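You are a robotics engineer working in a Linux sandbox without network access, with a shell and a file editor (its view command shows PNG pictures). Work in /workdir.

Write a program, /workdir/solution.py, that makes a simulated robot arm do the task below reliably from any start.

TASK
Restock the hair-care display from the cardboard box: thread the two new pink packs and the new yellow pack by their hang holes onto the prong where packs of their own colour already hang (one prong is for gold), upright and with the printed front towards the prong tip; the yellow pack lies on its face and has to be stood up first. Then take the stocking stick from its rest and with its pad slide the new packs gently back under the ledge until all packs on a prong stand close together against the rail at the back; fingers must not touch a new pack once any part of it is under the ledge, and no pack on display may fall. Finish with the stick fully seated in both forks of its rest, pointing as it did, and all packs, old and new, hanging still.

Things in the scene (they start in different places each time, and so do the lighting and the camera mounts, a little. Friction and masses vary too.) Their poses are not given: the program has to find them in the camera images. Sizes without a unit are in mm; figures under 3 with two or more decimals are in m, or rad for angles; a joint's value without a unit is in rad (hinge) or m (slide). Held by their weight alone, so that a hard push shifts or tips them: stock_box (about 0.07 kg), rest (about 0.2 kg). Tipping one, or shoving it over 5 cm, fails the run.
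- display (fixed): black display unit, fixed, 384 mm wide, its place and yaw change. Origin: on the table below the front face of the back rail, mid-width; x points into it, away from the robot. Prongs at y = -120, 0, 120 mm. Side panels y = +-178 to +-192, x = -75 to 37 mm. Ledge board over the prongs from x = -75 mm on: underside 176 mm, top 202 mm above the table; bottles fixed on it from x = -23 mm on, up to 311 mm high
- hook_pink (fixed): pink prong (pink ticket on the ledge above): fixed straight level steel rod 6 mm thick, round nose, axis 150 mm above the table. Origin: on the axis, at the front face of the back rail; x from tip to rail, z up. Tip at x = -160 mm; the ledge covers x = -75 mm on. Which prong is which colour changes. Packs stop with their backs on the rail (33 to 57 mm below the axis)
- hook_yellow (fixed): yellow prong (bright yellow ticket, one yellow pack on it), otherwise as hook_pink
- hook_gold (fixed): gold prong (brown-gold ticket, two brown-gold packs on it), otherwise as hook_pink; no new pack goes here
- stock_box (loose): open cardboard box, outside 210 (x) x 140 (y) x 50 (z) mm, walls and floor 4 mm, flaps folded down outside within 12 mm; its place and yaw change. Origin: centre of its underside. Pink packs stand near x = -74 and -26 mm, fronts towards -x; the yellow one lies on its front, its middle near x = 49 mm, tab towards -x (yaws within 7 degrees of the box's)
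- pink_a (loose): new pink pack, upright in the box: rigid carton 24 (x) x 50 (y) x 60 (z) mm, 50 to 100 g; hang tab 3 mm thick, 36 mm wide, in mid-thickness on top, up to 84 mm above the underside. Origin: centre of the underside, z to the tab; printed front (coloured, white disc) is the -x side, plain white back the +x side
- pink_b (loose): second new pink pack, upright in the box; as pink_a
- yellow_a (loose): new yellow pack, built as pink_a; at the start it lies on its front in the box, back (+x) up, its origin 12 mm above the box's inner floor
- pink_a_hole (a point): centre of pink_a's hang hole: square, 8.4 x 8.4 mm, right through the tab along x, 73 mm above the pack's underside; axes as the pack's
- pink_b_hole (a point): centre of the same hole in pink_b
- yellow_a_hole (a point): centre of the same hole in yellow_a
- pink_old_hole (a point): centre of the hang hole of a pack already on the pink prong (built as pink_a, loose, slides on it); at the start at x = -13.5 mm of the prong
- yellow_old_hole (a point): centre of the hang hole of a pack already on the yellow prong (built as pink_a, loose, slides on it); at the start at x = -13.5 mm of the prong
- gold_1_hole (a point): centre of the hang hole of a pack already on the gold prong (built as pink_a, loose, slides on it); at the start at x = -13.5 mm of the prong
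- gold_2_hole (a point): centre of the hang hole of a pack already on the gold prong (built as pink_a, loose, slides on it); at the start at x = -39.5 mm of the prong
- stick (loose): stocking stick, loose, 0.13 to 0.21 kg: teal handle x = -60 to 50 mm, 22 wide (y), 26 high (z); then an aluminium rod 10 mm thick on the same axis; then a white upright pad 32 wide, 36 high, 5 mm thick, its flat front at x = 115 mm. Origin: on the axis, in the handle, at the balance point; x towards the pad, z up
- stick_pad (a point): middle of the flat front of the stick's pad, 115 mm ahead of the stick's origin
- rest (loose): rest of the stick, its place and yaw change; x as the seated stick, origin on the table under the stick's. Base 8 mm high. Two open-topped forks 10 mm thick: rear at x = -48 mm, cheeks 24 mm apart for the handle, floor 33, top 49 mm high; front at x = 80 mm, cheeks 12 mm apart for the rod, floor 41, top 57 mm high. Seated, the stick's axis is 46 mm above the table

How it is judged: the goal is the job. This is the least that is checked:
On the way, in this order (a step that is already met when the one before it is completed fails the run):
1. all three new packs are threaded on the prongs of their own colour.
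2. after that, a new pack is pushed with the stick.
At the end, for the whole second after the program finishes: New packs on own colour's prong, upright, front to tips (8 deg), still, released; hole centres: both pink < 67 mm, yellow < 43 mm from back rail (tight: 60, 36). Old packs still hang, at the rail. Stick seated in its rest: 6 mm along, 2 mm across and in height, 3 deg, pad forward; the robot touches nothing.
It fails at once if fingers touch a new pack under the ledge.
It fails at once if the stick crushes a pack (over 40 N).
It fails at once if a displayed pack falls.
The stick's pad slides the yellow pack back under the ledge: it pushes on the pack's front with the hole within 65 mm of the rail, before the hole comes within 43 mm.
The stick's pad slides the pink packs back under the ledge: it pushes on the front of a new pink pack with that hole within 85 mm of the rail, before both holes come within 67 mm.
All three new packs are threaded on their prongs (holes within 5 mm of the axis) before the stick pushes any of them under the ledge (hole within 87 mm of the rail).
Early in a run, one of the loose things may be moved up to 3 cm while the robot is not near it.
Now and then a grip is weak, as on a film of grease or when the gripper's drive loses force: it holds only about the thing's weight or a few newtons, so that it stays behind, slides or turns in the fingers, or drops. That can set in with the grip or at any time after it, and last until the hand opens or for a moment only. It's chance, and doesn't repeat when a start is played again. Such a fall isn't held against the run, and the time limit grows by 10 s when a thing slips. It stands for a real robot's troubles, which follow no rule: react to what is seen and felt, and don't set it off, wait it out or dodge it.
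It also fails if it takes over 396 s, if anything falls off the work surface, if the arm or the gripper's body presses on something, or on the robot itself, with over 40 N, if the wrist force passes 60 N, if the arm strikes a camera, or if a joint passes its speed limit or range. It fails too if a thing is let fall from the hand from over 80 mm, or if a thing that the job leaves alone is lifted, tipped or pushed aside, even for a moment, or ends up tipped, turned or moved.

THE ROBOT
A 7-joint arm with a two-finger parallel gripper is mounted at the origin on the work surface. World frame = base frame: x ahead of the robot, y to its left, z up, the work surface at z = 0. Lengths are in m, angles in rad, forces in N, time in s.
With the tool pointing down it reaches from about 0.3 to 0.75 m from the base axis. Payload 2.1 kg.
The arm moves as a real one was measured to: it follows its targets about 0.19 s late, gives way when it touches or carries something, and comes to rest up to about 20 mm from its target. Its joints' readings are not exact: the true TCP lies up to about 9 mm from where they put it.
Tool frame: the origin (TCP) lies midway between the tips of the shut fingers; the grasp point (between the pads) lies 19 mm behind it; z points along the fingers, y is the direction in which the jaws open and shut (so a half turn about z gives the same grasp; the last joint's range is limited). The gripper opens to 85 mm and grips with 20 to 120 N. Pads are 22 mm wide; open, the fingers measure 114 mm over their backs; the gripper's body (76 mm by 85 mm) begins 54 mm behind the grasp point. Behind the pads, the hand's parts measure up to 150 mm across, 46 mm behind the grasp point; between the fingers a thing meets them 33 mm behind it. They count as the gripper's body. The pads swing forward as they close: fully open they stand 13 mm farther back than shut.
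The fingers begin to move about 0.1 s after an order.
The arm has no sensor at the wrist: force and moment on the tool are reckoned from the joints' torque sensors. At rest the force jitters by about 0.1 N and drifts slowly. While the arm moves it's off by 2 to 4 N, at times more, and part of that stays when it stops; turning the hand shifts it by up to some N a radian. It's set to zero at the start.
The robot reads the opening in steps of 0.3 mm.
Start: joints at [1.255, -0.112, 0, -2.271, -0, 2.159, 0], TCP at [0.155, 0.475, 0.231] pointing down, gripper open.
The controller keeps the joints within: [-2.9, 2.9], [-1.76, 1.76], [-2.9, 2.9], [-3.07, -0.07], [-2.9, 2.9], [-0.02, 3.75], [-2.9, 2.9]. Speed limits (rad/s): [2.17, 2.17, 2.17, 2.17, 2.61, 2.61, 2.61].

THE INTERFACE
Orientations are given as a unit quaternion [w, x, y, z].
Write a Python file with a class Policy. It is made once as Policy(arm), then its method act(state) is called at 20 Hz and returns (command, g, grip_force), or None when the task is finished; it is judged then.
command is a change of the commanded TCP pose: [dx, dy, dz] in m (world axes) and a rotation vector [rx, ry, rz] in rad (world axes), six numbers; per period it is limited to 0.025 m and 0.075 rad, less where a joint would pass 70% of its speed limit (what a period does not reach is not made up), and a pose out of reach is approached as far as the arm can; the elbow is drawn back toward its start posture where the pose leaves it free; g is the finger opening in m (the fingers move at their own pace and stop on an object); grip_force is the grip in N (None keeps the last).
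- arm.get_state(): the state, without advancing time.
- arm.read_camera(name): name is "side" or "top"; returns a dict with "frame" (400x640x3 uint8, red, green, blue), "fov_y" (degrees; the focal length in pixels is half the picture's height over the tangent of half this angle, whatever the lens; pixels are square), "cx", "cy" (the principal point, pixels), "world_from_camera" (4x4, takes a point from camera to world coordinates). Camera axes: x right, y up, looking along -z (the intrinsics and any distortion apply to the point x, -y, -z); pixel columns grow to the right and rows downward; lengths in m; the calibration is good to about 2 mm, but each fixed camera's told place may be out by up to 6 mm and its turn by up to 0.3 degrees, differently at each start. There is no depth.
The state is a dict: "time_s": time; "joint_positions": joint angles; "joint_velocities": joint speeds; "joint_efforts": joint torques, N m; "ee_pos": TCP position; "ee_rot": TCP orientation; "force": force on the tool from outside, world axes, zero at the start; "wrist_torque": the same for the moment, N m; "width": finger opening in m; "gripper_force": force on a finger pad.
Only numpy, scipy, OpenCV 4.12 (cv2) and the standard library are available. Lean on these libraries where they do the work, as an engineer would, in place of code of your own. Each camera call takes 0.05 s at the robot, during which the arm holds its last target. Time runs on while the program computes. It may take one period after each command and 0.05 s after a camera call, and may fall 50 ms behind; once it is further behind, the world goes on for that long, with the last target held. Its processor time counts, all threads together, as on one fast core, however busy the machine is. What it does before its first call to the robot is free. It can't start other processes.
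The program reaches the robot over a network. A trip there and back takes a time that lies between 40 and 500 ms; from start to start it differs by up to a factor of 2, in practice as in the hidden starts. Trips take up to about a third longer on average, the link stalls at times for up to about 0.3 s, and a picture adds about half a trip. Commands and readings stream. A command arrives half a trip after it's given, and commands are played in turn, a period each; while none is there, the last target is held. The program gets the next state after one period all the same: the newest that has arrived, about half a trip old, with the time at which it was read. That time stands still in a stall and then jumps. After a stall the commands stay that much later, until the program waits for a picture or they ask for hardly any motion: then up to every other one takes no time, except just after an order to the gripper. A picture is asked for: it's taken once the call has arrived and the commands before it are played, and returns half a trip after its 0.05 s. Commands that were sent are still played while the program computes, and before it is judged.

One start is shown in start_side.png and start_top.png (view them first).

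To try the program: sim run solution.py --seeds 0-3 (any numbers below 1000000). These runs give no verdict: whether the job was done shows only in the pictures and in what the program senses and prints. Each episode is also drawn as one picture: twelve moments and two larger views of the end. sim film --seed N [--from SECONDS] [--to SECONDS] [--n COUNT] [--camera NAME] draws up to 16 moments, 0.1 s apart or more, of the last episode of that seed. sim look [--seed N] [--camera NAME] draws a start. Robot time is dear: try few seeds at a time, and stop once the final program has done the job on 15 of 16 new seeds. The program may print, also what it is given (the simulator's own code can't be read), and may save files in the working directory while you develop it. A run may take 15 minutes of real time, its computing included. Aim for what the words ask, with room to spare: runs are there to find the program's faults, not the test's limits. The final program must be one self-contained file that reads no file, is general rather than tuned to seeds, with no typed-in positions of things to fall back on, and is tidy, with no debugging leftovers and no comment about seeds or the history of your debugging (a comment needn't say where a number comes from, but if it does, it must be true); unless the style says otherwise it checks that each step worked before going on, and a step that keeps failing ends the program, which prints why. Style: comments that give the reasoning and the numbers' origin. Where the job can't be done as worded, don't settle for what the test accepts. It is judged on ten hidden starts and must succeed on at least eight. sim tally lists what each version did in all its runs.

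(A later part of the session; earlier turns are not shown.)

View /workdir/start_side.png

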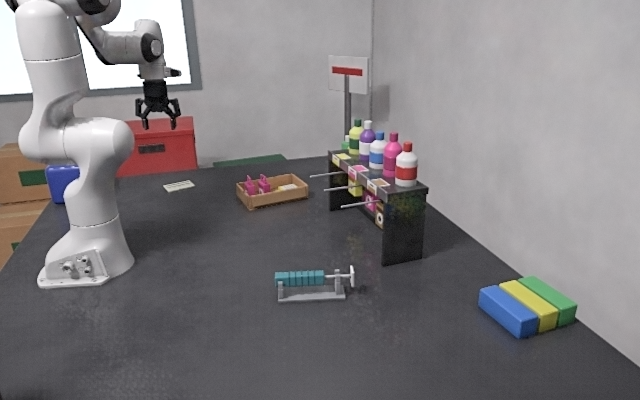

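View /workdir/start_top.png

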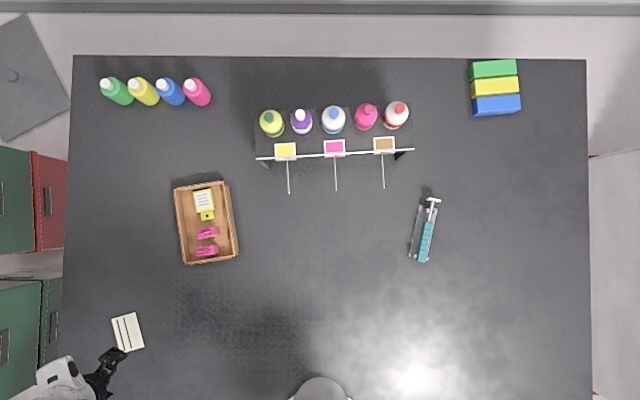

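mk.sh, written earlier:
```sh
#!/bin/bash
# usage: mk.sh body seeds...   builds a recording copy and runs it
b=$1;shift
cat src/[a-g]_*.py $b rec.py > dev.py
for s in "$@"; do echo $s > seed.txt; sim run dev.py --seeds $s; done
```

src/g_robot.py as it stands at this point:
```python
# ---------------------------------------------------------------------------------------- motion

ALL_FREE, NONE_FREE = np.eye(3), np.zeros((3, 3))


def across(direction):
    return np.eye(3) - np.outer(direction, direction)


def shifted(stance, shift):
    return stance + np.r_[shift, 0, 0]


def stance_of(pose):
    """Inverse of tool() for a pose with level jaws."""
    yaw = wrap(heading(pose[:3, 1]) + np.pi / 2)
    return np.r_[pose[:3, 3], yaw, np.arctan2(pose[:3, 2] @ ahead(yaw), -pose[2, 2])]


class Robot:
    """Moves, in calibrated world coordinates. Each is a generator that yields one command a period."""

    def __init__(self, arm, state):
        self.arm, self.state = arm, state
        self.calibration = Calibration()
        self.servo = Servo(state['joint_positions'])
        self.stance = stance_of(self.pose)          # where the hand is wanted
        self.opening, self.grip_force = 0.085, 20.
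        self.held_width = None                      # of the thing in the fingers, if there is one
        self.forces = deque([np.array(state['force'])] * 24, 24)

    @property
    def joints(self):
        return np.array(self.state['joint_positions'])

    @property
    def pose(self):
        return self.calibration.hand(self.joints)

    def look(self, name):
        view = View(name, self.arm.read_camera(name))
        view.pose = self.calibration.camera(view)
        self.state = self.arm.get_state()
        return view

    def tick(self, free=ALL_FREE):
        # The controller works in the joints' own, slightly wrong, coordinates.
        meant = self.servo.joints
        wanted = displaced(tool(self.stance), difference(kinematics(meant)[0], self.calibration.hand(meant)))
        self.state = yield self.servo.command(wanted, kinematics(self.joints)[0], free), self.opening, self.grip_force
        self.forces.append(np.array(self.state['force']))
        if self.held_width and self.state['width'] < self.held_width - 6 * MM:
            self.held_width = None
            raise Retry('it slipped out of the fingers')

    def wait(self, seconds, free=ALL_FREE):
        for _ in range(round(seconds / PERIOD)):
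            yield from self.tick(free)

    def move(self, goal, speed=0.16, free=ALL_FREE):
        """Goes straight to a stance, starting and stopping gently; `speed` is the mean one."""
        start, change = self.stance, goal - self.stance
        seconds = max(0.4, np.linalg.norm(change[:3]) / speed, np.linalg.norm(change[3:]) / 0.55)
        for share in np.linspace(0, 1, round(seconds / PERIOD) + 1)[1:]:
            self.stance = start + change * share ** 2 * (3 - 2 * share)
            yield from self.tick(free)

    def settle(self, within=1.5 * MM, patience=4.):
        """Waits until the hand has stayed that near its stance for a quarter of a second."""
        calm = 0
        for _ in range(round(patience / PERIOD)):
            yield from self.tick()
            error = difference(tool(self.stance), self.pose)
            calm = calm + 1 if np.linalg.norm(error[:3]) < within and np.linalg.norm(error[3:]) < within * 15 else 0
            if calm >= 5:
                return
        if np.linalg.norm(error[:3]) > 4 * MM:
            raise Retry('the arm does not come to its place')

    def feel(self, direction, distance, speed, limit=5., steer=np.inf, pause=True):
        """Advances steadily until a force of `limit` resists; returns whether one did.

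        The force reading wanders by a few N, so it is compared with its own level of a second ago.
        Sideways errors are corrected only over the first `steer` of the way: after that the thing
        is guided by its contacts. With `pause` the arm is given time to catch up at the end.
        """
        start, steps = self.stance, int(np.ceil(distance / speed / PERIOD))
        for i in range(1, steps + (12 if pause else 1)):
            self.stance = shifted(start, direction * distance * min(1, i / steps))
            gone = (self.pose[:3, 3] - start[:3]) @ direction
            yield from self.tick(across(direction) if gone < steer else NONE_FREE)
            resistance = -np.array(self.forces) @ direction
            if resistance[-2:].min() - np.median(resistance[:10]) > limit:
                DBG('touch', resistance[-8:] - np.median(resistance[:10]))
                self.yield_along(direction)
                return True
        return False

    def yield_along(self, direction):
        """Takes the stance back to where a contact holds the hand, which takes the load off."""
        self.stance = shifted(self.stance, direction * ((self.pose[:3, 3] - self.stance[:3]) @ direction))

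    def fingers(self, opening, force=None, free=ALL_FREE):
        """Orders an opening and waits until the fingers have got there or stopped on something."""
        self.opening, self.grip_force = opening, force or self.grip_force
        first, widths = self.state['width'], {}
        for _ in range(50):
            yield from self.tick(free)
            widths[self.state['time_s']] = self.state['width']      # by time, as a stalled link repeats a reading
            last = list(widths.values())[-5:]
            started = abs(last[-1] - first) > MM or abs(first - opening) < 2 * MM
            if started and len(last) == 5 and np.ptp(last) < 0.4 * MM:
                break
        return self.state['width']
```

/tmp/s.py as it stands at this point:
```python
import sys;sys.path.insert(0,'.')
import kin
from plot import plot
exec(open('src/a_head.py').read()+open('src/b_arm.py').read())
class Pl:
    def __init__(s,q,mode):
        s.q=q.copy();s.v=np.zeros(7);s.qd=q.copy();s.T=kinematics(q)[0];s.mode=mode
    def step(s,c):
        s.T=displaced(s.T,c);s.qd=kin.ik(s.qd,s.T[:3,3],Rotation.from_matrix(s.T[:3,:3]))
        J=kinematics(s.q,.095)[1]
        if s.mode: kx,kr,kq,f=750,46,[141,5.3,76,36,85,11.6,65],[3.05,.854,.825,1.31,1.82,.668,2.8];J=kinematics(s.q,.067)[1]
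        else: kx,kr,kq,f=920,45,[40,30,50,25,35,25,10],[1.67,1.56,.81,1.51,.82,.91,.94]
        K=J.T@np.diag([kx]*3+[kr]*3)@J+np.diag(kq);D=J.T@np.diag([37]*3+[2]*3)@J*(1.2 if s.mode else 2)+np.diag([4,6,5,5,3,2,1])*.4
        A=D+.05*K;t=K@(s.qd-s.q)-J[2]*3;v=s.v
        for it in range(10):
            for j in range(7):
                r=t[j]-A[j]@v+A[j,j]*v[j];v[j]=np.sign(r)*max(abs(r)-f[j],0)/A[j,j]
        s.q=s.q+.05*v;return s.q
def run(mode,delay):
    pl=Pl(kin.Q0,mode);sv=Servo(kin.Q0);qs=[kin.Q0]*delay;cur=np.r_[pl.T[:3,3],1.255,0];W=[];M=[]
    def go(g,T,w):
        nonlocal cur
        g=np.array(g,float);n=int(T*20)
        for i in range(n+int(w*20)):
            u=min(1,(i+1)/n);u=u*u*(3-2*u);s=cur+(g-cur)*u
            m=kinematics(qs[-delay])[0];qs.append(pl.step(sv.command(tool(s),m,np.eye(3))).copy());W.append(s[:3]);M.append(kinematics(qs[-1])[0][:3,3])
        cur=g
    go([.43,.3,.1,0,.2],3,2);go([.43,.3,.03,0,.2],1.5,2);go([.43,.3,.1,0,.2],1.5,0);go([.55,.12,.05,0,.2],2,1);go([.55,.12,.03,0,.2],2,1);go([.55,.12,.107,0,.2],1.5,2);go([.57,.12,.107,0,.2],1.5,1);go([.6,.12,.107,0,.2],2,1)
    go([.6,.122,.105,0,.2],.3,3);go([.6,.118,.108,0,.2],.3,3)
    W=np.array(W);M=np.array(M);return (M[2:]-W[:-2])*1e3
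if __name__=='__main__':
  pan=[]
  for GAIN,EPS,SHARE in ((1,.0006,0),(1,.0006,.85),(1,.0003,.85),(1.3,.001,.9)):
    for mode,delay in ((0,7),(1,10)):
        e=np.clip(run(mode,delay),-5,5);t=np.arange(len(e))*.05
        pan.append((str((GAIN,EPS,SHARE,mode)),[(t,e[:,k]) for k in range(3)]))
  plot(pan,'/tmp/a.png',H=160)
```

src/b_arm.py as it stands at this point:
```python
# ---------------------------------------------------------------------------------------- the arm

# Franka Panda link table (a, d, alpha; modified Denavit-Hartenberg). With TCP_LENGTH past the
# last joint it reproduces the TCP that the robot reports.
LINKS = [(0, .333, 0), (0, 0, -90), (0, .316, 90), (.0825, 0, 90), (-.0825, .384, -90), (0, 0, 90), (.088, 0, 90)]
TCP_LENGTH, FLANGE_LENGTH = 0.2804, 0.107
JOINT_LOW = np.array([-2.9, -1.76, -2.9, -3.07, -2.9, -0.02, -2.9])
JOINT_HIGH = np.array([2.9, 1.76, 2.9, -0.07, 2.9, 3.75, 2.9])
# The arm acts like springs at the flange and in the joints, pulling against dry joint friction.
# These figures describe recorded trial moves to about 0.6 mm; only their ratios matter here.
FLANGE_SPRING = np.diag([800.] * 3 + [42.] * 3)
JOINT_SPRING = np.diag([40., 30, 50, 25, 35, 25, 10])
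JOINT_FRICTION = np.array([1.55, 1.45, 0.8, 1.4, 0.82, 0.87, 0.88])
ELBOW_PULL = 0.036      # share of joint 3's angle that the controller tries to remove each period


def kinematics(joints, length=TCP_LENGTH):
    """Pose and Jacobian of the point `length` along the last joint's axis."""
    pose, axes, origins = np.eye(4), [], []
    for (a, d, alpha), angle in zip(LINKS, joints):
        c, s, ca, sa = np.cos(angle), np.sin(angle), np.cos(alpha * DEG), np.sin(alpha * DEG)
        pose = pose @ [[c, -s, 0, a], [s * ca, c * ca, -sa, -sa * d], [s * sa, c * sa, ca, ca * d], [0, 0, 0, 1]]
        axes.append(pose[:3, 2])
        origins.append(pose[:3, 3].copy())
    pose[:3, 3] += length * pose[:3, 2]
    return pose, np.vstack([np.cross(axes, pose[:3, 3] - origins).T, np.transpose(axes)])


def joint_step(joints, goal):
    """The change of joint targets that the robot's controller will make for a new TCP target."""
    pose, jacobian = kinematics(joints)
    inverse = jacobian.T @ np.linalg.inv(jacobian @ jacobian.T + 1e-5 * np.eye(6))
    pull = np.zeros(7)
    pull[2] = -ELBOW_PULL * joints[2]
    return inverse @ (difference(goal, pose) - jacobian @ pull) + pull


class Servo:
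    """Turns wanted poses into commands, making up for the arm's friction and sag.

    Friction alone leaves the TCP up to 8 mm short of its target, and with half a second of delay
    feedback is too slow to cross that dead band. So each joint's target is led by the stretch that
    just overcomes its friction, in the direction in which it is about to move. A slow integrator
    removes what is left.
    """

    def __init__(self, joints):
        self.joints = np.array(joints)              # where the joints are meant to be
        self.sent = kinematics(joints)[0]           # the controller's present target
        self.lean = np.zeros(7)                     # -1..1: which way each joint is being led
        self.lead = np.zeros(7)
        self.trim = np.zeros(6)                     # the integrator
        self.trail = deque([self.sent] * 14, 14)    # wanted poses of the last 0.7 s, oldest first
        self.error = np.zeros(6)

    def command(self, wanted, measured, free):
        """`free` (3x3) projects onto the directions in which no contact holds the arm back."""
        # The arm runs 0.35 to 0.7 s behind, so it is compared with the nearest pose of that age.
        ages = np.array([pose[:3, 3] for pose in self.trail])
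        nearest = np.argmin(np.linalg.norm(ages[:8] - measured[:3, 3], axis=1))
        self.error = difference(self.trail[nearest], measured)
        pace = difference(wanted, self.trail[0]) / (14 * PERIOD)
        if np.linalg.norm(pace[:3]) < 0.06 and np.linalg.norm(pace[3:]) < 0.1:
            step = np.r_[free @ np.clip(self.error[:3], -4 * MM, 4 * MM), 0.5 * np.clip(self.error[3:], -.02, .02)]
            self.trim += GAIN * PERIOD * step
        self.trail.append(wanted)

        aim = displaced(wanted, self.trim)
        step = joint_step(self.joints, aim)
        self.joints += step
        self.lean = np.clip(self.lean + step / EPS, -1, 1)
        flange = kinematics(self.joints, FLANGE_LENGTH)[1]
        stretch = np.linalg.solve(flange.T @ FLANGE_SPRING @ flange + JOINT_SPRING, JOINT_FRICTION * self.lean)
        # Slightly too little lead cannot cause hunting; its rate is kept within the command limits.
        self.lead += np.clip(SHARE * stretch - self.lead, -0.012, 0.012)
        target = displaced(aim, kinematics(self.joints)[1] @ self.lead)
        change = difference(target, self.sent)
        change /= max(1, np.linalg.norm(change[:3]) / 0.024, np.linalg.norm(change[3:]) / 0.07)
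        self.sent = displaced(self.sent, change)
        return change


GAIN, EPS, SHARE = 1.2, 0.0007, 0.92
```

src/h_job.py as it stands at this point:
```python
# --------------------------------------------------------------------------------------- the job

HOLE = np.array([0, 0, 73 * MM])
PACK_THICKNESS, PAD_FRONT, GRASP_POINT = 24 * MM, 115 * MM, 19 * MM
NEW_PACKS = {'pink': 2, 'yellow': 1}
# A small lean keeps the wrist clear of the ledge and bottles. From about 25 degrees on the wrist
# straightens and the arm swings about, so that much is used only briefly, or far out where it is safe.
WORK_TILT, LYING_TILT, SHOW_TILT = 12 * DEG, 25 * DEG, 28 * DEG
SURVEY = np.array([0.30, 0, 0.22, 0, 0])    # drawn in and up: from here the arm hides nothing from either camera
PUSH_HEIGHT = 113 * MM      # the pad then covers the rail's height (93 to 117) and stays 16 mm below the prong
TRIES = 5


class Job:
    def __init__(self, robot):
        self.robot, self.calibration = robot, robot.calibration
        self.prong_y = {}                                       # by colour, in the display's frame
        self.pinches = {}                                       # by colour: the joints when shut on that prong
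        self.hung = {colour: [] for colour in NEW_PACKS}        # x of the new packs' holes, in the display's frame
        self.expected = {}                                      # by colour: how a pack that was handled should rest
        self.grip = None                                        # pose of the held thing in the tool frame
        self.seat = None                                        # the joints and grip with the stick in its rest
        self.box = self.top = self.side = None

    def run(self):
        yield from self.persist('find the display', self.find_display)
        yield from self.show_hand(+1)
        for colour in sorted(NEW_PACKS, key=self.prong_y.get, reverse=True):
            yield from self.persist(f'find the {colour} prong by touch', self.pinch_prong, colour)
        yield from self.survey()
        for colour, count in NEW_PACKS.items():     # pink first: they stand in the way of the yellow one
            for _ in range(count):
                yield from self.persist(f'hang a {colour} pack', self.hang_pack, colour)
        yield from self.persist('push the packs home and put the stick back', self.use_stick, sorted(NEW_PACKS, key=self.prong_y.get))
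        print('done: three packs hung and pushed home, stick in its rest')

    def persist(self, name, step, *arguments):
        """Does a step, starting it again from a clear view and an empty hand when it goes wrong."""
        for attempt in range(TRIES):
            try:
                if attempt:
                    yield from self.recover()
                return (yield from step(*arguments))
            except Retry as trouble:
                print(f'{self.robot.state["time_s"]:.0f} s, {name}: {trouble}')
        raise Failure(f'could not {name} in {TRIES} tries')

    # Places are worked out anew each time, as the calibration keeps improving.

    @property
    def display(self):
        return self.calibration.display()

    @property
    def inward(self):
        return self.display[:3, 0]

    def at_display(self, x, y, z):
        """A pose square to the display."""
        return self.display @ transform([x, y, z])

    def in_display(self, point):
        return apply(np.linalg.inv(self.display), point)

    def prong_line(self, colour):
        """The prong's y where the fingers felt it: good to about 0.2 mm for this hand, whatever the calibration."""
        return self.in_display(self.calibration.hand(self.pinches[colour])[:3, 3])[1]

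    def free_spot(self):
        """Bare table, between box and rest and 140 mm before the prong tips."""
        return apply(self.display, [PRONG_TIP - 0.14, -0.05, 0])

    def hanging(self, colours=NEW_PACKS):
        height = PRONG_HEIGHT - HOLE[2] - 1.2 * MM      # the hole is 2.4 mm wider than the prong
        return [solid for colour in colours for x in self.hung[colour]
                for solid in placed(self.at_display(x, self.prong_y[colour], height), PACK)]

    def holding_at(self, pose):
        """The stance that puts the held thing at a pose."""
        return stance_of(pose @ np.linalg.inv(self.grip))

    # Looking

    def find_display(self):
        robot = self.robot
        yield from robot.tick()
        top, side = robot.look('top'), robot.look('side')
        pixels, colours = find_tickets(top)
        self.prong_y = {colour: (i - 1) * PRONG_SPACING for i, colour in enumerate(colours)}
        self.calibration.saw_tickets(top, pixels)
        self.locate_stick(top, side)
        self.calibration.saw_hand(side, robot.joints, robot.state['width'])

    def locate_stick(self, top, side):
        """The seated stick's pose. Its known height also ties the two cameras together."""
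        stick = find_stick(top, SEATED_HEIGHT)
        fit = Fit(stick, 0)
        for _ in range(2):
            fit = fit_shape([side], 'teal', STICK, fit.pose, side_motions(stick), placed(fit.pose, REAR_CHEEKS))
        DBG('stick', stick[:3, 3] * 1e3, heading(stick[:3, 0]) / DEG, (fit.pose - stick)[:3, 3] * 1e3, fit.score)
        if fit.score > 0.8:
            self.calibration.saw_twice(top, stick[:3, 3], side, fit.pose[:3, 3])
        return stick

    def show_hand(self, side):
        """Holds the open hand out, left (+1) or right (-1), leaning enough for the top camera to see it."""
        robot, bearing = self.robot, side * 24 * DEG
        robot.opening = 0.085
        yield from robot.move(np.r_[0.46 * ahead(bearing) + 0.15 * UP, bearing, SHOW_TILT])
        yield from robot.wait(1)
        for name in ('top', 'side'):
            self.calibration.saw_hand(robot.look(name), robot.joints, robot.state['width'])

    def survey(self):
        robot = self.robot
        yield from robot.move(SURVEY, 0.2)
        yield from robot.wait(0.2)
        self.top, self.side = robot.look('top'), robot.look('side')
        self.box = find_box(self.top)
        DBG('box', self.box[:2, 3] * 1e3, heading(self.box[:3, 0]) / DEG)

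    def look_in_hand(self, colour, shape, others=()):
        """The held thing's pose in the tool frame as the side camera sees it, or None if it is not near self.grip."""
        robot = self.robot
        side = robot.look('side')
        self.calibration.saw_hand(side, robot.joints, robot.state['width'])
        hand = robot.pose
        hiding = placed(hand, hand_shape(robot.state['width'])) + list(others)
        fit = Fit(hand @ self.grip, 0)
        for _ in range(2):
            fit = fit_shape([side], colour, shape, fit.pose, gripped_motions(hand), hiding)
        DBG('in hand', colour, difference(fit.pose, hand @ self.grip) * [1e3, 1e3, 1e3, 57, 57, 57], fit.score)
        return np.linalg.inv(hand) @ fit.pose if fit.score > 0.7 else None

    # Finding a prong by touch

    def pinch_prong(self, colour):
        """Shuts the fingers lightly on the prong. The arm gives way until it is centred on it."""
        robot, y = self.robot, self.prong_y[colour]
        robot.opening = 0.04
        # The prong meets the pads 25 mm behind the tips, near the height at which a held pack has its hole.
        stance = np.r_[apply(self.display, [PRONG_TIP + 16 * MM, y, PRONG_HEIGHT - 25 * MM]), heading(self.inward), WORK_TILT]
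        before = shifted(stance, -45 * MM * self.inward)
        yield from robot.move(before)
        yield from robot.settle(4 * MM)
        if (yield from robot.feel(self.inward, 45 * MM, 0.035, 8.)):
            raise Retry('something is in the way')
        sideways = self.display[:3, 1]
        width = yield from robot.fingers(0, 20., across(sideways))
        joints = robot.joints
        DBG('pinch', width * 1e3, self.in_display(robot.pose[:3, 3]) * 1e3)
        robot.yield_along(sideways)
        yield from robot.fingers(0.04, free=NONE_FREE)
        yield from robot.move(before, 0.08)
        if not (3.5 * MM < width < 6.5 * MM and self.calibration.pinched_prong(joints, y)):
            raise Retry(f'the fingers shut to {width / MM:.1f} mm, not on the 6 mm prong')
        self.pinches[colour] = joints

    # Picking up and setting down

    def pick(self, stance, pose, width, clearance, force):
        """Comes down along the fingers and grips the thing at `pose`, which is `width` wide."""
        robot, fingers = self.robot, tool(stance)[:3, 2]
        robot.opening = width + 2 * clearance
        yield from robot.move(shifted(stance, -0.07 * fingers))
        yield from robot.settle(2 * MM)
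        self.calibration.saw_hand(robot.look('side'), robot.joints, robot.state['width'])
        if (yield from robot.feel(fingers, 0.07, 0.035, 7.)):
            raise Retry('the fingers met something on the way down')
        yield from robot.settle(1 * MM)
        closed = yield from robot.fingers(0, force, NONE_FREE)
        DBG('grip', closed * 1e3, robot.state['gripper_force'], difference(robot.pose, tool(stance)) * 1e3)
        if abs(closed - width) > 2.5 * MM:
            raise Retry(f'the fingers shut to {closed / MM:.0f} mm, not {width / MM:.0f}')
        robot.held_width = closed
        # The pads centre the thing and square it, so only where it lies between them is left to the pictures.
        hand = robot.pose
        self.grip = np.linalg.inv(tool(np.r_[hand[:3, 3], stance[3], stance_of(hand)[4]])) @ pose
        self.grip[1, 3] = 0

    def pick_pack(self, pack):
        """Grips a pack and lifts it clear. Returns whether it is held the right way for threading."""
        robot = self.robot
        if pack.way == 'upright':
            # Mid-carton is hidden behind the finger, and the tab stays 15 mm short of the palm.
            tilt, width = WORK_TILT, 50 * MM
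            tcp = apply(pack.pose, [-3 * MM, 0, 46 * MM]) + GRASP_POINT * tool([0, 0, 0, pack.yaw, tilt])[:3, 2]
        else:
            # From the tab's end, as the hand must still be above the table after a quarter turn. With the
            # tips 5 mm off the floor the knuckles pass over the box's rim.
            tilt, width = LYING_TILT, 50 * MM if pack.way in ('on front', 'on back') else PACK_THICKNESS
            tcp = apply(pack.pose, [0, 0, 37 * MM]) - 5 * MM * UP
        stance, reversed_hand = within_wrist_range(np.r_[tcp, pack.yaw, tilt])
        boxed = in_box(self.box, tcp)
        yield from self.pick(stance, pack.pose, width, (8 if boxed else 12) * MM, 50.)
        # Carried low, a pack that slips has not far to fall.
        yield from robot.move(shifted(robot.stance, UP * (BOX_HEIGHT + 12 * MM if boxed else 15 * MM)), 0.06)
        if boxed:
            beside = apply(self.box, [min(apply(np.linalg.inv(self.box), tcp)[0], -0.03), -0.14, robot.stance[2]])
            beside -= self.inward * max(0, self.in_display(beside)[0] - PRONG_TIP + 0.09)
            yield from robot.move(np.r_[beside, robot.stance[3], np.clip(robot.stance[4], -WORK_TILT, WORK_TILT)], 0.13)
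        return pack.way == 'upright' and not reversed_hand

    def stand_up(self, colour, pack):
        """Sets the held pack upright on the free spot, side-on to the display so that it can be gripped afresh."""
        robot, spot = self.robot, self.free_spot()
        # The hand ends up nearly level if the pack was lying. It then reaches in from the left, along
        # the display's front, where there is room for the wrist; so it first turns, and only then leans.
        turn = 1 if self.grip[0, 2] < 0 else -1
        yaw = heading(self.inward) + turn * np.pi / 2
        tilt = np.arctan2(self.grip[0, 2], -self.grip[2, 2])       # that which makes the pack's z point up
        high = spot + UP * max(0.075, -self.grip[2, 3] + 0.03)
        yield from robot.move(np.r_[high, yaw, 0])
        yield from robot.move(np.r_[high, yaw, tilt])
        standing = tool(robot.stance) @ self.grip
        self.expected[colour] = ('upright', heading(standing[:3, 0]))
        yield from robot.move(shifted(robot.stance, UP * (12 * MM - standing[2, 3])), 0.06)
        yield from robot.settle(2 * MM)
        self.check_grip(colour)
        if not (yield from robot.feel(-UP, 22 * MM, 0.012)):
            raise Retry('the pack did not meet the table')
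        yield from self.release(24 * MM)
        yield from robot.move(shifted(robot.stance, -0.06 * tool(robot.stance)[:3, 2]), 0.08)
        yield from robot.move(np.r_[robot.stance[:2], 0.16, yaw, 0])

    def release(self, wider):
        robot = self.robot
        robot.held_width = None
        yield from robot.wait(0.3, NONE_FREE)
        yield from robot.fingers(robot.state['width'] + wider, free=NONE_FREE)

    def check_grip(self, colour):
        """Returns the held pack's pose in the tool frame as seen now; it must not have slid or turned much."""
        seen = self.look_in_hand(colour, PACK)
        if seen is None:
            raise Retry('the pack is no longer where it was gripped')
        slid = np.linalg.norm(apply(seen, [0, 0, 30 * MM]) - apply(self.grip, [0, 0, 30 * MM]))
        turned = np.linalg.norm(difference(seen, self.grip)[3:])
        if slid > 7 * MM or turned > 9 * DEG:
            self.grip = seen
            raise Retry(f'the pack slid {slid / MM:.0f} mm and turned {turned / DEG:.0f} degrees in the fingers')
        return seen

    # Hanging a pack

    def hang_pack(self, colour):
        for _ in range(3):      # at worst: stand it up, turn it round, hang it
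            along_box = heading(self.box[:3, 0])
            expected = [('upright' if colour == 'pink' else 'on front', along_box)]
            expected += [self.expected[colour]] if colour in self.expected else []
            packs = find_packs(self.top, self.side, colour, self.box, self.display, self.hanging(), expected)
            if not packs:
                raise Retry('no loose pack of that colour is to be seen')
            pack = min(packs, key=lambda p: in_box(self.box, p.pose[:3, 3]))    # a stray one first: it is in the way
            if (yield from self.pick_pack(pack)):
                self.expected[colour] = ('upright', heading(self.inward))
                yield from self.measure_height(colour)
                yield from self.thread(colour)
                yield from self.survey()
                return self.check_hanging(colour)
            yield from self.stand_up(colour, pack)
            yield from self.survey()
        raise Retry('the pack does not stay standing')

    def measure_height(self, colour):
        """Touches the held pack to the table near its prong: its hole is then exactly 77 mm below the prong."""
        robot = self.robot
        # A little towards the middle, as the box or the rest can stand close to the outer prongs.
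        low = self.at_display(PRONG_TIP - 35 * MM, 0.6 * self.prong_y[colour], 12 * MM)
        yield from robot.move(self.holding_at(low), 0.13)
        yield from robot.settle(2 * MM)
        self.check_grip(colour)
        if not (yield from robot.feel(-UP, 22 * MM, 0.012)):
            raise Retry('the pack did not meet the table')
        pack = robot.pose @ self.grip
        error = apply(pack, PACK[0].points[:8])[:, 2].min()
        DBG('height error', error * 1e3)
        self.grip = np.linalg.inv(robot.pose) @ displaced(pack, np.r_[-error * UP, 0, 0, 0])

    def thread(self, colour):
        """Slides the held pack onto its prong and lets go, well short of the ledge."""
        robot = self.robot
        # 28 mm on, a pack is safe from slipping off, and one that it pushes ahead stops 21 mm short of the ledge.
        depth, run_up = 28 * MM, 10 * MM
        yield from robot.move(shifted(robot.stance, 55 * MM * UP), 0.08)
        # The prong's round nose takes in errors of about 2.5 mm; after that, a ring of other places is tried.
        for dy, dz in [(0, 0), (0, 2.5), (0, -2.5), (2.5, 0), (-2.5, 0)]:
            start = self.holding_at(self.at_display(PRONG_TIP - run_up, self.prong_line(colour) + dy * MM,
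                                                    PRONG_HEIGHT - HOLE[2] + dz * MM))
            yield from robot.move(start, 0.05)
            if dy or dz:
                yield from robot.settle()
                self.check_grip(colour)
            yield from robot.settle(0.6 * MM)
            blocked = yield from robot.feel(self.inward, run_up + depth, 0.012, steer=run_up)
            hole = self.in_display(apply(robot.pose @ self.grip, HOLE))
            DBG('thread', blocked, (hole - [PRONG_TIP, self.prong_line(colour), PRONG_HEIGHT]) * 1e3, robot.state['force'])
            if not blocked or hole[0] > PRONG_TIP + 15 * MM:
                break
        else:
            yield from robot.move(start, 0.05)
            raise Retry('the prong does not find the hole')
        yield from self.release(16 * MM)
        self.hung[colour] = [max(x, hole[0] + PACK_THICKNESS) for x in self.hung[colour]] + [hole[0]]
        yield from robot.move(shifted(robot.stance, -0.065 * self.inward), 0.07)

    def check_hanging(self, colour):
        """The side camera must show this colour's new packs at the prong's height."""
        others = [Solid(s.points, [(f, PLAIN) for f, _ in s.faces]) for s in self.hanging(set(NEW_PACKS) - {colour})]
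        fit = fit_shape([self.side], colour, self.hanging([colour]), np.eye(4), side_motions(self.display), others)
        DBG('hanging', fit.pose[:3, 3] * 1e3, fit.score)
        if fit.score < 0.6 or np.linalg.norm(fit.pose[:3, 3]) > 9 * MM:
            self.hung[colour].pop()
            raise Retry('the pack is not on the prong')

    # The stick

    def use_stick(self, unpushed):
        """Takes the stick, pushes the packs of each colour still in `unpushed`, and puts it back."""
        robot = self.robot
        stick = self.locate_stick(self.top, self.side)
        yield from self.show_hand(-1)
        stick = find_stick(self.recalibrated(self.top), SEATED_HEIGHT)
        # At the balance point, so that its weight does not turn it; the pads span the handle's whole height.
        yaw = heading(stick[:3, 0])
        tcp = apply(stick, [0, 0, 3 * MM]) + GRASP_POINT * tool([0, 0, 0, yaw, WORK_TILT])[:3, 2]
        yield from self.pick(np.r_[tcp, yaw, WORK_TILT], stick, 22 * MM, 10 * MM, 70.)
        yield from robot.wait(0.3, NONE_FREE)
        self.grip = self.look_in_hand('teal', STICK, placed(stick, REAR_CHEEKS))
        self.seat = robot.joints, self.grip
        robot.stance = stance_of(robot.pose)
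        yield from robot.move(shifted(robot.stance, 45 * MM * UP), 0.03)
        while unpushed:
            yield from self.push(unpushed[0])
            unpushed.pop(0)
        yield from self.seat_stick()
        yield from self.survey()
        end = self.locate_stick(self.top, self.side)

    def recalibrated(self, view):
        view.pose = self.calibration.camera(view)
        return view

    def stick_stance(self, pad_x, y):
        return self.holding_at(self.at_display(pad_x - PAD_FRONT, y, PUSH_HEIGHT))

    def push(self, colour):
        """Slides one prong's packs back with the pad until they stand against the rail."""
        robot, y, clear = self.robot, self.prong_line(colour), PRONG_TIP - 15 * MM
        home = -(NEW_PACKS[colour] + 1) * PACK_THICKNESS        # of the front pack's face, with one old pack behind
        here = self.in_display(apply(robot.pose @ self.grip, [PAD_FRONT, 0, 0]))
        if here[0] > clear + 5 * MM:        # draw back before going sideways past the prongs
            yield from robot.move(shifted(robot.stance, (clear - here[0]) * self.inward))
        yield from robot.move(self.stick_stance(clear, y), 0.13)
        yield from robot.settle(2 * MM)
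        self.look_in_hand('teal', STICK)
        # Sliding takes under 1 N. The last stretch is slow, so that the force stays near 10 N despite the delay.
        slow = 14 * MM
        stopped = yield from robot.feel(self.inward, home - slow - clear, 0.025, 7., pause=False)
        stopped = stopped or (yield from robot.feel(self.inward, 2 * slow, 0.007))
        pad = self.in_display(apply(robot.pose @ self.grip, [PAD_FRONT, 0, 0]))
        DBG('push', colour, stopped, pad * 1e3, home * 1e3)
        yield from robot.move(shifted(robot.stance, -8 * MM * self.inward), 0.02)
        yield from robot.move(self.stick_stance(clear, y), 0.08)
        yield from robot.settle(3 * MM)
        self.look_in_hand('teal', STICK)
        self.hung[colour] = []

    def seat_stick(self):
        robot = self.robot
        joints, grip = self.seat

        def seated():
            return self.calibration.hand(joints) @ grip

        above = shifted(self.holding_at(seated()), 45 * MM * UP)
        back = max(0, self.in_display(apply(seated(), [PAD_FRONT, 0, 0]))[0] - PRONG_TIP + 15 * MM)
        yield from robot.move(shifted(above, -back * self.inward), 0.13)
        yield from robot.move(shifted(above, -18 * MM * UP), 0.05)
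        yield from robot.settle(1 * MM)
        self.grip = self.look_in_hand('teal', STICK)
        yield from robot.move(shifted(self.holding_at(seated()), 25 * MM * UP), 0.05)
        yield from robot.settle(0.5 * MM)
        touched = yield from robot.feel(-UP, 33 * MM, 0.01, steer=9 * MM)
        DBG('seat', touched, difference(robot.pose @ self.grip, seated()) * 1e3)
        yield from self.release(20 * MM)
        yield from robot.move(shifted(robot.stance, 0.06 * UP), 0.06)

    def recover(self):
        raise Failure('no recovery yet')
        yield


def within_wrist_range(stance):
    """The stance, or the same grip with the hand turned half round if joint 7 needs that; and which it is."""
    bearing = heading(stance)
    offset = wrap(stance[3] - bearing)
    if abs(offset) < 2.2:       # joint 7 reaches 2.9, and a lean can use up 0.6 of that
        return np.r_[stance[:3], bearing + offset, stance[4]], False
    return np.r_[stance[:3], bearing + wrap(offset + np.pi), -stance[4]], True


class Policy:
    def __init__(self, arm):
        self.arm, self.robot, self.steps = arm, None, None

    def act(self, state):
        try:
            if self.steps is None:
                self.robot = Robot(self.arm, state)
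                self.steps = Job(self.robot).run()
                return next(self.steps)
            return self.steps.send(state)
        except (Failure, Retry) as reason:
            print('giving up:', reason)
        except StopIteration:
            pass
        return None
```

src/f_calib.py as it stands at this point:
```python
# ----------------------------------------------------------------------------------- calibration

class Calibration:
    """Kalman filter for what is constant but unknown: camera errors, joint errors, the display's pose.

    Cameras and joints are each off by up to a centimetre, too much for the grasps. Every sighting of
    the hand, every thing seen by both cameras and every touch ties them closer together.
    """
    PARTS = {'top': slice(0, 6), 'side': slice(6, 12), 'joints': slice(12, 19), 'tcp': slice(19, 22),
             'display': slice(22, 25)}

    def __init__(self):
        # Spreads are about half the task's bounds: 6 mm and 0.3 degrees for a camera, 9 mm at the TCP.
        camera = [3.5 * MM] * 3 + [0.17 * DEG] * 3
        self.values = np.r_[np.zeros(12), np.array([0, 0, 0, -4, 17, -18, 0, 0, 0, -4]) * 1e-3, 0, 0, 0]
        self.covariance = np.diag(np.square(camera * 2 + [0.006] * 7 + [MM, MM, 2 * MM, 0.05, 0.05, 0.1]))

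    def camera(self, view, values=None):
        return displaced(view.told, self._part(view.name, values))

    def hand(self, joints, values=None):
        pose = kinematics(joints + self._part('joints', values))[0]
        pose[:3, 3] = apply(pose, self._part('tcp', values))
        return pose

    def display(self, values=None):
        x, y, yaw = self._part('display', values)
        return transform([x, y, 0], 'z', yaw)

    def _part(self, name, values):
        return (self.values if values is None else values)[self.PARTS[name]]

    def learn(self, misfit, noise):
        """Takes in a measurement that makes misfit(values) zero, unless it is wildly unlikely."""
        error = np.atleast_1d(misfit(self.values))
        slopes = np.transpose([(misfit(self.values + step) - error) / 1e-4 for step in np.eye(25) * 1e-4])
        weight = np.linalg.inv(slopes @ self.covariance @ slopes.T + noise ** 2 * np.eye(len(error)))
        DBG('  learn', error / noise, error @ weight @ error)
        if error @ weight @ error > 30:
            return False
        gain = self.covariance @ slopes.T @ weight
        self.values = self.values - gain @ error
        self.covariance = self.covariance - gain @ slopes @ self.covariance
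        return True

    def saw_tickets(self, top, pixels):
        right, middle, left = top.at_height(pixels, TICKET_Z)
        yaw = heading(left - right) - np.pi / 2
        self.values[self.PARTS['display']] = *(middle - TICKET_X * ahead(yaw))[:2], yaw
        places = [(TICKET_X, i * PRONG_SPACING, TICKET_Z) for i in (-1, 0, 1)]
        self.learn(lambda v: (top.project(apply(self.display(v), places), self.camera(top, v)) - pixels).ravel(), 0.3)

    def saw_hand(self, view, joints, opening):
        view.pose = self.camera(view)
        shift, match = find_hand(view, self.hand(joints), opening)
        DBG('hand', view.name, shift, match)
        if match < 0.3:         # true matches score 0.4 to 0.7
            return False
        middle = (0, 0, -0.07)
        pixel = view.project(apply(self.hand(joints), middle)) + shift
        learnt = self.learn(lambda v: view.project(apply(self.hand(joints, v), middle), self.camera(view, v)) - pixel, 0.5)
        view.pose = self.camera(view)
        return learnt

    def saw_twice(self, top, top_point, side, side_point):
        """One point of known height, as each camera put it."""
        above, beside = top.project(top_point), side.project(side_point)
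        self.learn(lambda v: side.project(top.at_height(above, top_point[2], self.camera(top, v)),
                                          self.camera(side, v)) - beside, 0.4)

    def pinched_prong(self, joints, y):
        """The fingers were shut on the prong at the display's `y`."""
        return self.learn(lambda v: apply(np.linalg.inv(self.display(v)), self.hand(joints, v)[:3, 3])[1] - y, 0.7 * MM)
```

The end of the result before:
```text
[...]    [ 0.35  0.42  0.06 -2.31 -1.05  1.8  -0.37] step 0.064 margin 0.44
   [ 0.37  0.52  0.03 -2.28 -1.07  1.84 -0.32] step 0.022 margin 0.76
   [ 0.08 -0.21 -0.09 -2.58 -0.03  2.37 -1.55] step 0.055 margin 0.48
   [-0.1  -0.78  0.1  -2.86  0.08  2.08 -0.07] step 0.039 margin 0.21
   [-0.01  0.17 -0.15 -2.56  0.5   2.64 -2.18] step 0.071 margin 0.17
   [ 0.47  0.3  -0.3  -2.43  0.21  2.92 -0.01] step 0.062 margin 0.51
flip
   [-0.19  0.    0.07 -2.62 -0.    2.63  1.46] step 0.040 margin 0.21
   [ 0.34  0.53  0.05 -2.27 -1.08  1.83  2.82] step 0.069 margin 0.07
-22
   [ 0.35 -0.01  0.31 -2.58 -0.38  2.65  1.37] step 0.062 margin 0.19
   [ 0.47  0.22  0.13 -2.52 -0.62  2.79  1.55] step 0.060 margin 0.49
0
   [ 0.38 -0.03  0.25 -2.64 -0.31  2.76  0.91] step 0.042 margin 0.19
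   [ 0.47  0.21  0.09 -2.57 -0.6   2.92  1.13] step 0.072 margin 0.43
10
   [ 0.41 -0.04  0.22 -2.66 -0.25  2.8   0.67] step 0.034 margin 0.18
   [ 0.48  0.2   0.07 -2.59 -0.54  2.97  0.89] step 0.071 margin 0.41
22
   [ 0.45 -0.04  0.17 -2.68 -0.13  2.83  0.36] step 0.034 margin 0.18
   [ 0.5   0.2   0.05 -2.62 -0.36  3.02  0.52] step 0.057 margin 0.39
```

```bash
cd /workdir; python3 - <<'E'
s=open('src/g_robot.py').read()
s=s.replace("""        for share in np.linspace(0, 1, round(seconds / PERIOD) + 1)[1:]:
            self.stance = start + change * share ** 2 * (3 - 2 * share)
            yield from self.tick(free)
""","""        share, pace = 0., 1.
        while share < 1:
            share = min(1, share + pace * PERIOD / seconds)
            self.stance = start + change * share ** 2 * (3 - 2 * share)
            yield from self.tick(free)
            # With the wrist nearly straight a slow hand needs fast joints. The controller drops what
            # exceeds 0.076 rad a period, so the pace keeps them to 0.05.
            pace = np.clip(pace * 0.05 / max(self.servo.stride, 0.045), 0.2, 1)
""")
open('src/g_robot.py','w').write(s)
s=open('src/b_arm.py').read()
s=s.replace("        self.error = np.zeros(6)\n","        self.stride = 0.                            # the largest joint step of the last period\n").replace("self.error","error")
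s=s.replace("        self.joints += step\n","        self.joints += step\n        self.stride = np.abs(step).max()\n")
open('src/b_arm.py','w').write(s)
s=open('src/h_job.py').read()
s=s.replace("""        turn = 1 if self.grip[0, 2] < 0 else -1
        yaw = heading(self.inward) + turn * np.pi / 2
        tilt = np.arctan2(self.grip[0, 2], -self.grip[2, 2])       # that which makes the pack's z point up
        high = spot + UP * max(0.075, -self.grip[2, 3] + 0.03)
""","""        tilt = np.arctan2(self.grip[0, 2], -self.grip[2, 2])       # that which makes the pack's z point up
        yaw = heading(self.inward) + (90 if tilt < 0 else -70) * DEG    # -90 would take joint 7 to its limit
        high = spot + 0.075 * UP
""")
open('src/h_job.py','w').write(s)
s=open('src/f_calib.py').read()
s=s.replace("        DBG('  learn', error / noise, error @ weight @ error)\n","        if error @ weight @ error > 6: DBG('  learn', error / noise, error @ weight @ error)\n")
open('src/f_calib.py','w').write(s)
E
time ./mk.sh src/h_job.py 0
```

```text
seed 0: ran (91.08 s, 0.25 s of it while the program computed)
  peaks (forces smoothed over 0.04 s; joint_speed as a share of its limit): {'wrist_N': 9.42, 'joint_speed': 0.48}
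  printed:
    0.0 stick [ 479.97 -270.62   46.  ] 10.99 [-4.07 -0.79 -3.06] 0.98
    0.0 hand side [ 0.85 -0.11] 0.62951076
    4.2 hand top [ 0.17 -0.33] 0.5535584
    4.2 hand side [ 0.17 -0.82] 0.64405155
    9.4 pinch 5.33 [-143.54   -2.25  123.81]
    14.9 pinch 5.03 [-143.87 -120.57  123.83]
    18.0 box [509.7  310.54] -0.48
    18.0 pack pink 242 upright [438.75 318.03   4.  ] 0.26 0.95
    18.0 pack pink 218 upright [481.83 311.86   4.  ] -2.52 0.97
    22.1 hand side [-0.3  -0.83] 0.6759518
    28.3 grip 49.43 52.40 [-0.88 -1.1  -0.54 -1.09 -0.24 -0.45]
    33.3 hand side [-0.36 -0.24] 0.6729907
    33.3 in hand pink [-5.57  0.49 -1.14  0.31  3.46  0.  ] 0.86
    36.0 touch [2.64 3.17 3.72 4.05 4.51 4.85 5.8  6.27]
    36.0 height error 0.14
    43.4 thread False [28.39 -0.24 -0.21] [ 3.67 -3.29 -0.32]
    46.9 box [509.48 309.82] -0.71
    46.9 hanging [-2.64  0.24  0.34] 0.98
    46.9 pack pink 220 upright [481.78 311.48   4.  ] -1.50 0.99
    51.4 hand side [-0.03 -0.16] 0.6799713
    56.4 grip 49.43 52.20 [-0.14  0.32  0.44  3.55  0.14 -0.64]
    61.2 hand side [-0.22 -0.17] 0.6815203
    61.2 in hand pink [-4.31  0.39 -1.25  0.23  2.55 -0.  ] 0.90
    63.6 touch [2.95 3.36 3.84 4.09 4.31 4.81 5.2  5.37]
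    63.6 height error -0.12
    72.8 thread False [28.07 -0.03 -0.29] [ 4.1  -5.3   0.04]
    76.3 box [509.34 309.92] -0.46
    76.3 hanging [-1.98  0.18  0.4 ] 0.98
    76.3 pack yellow 308 on front [602.02 302.71  16.  ] -3.08 0.97
    82.2 hand side [-0.02 -0.18] 0.67965955
    89 s, hang a yellow pack: the arm does not come to its place
    giving up: no recovery yet
seed 0 drawn, picture: /workdir/pics/film_19_0.png
1 run

real	0m57.062s
user	0m0.019s
sys	0m0.016s
```

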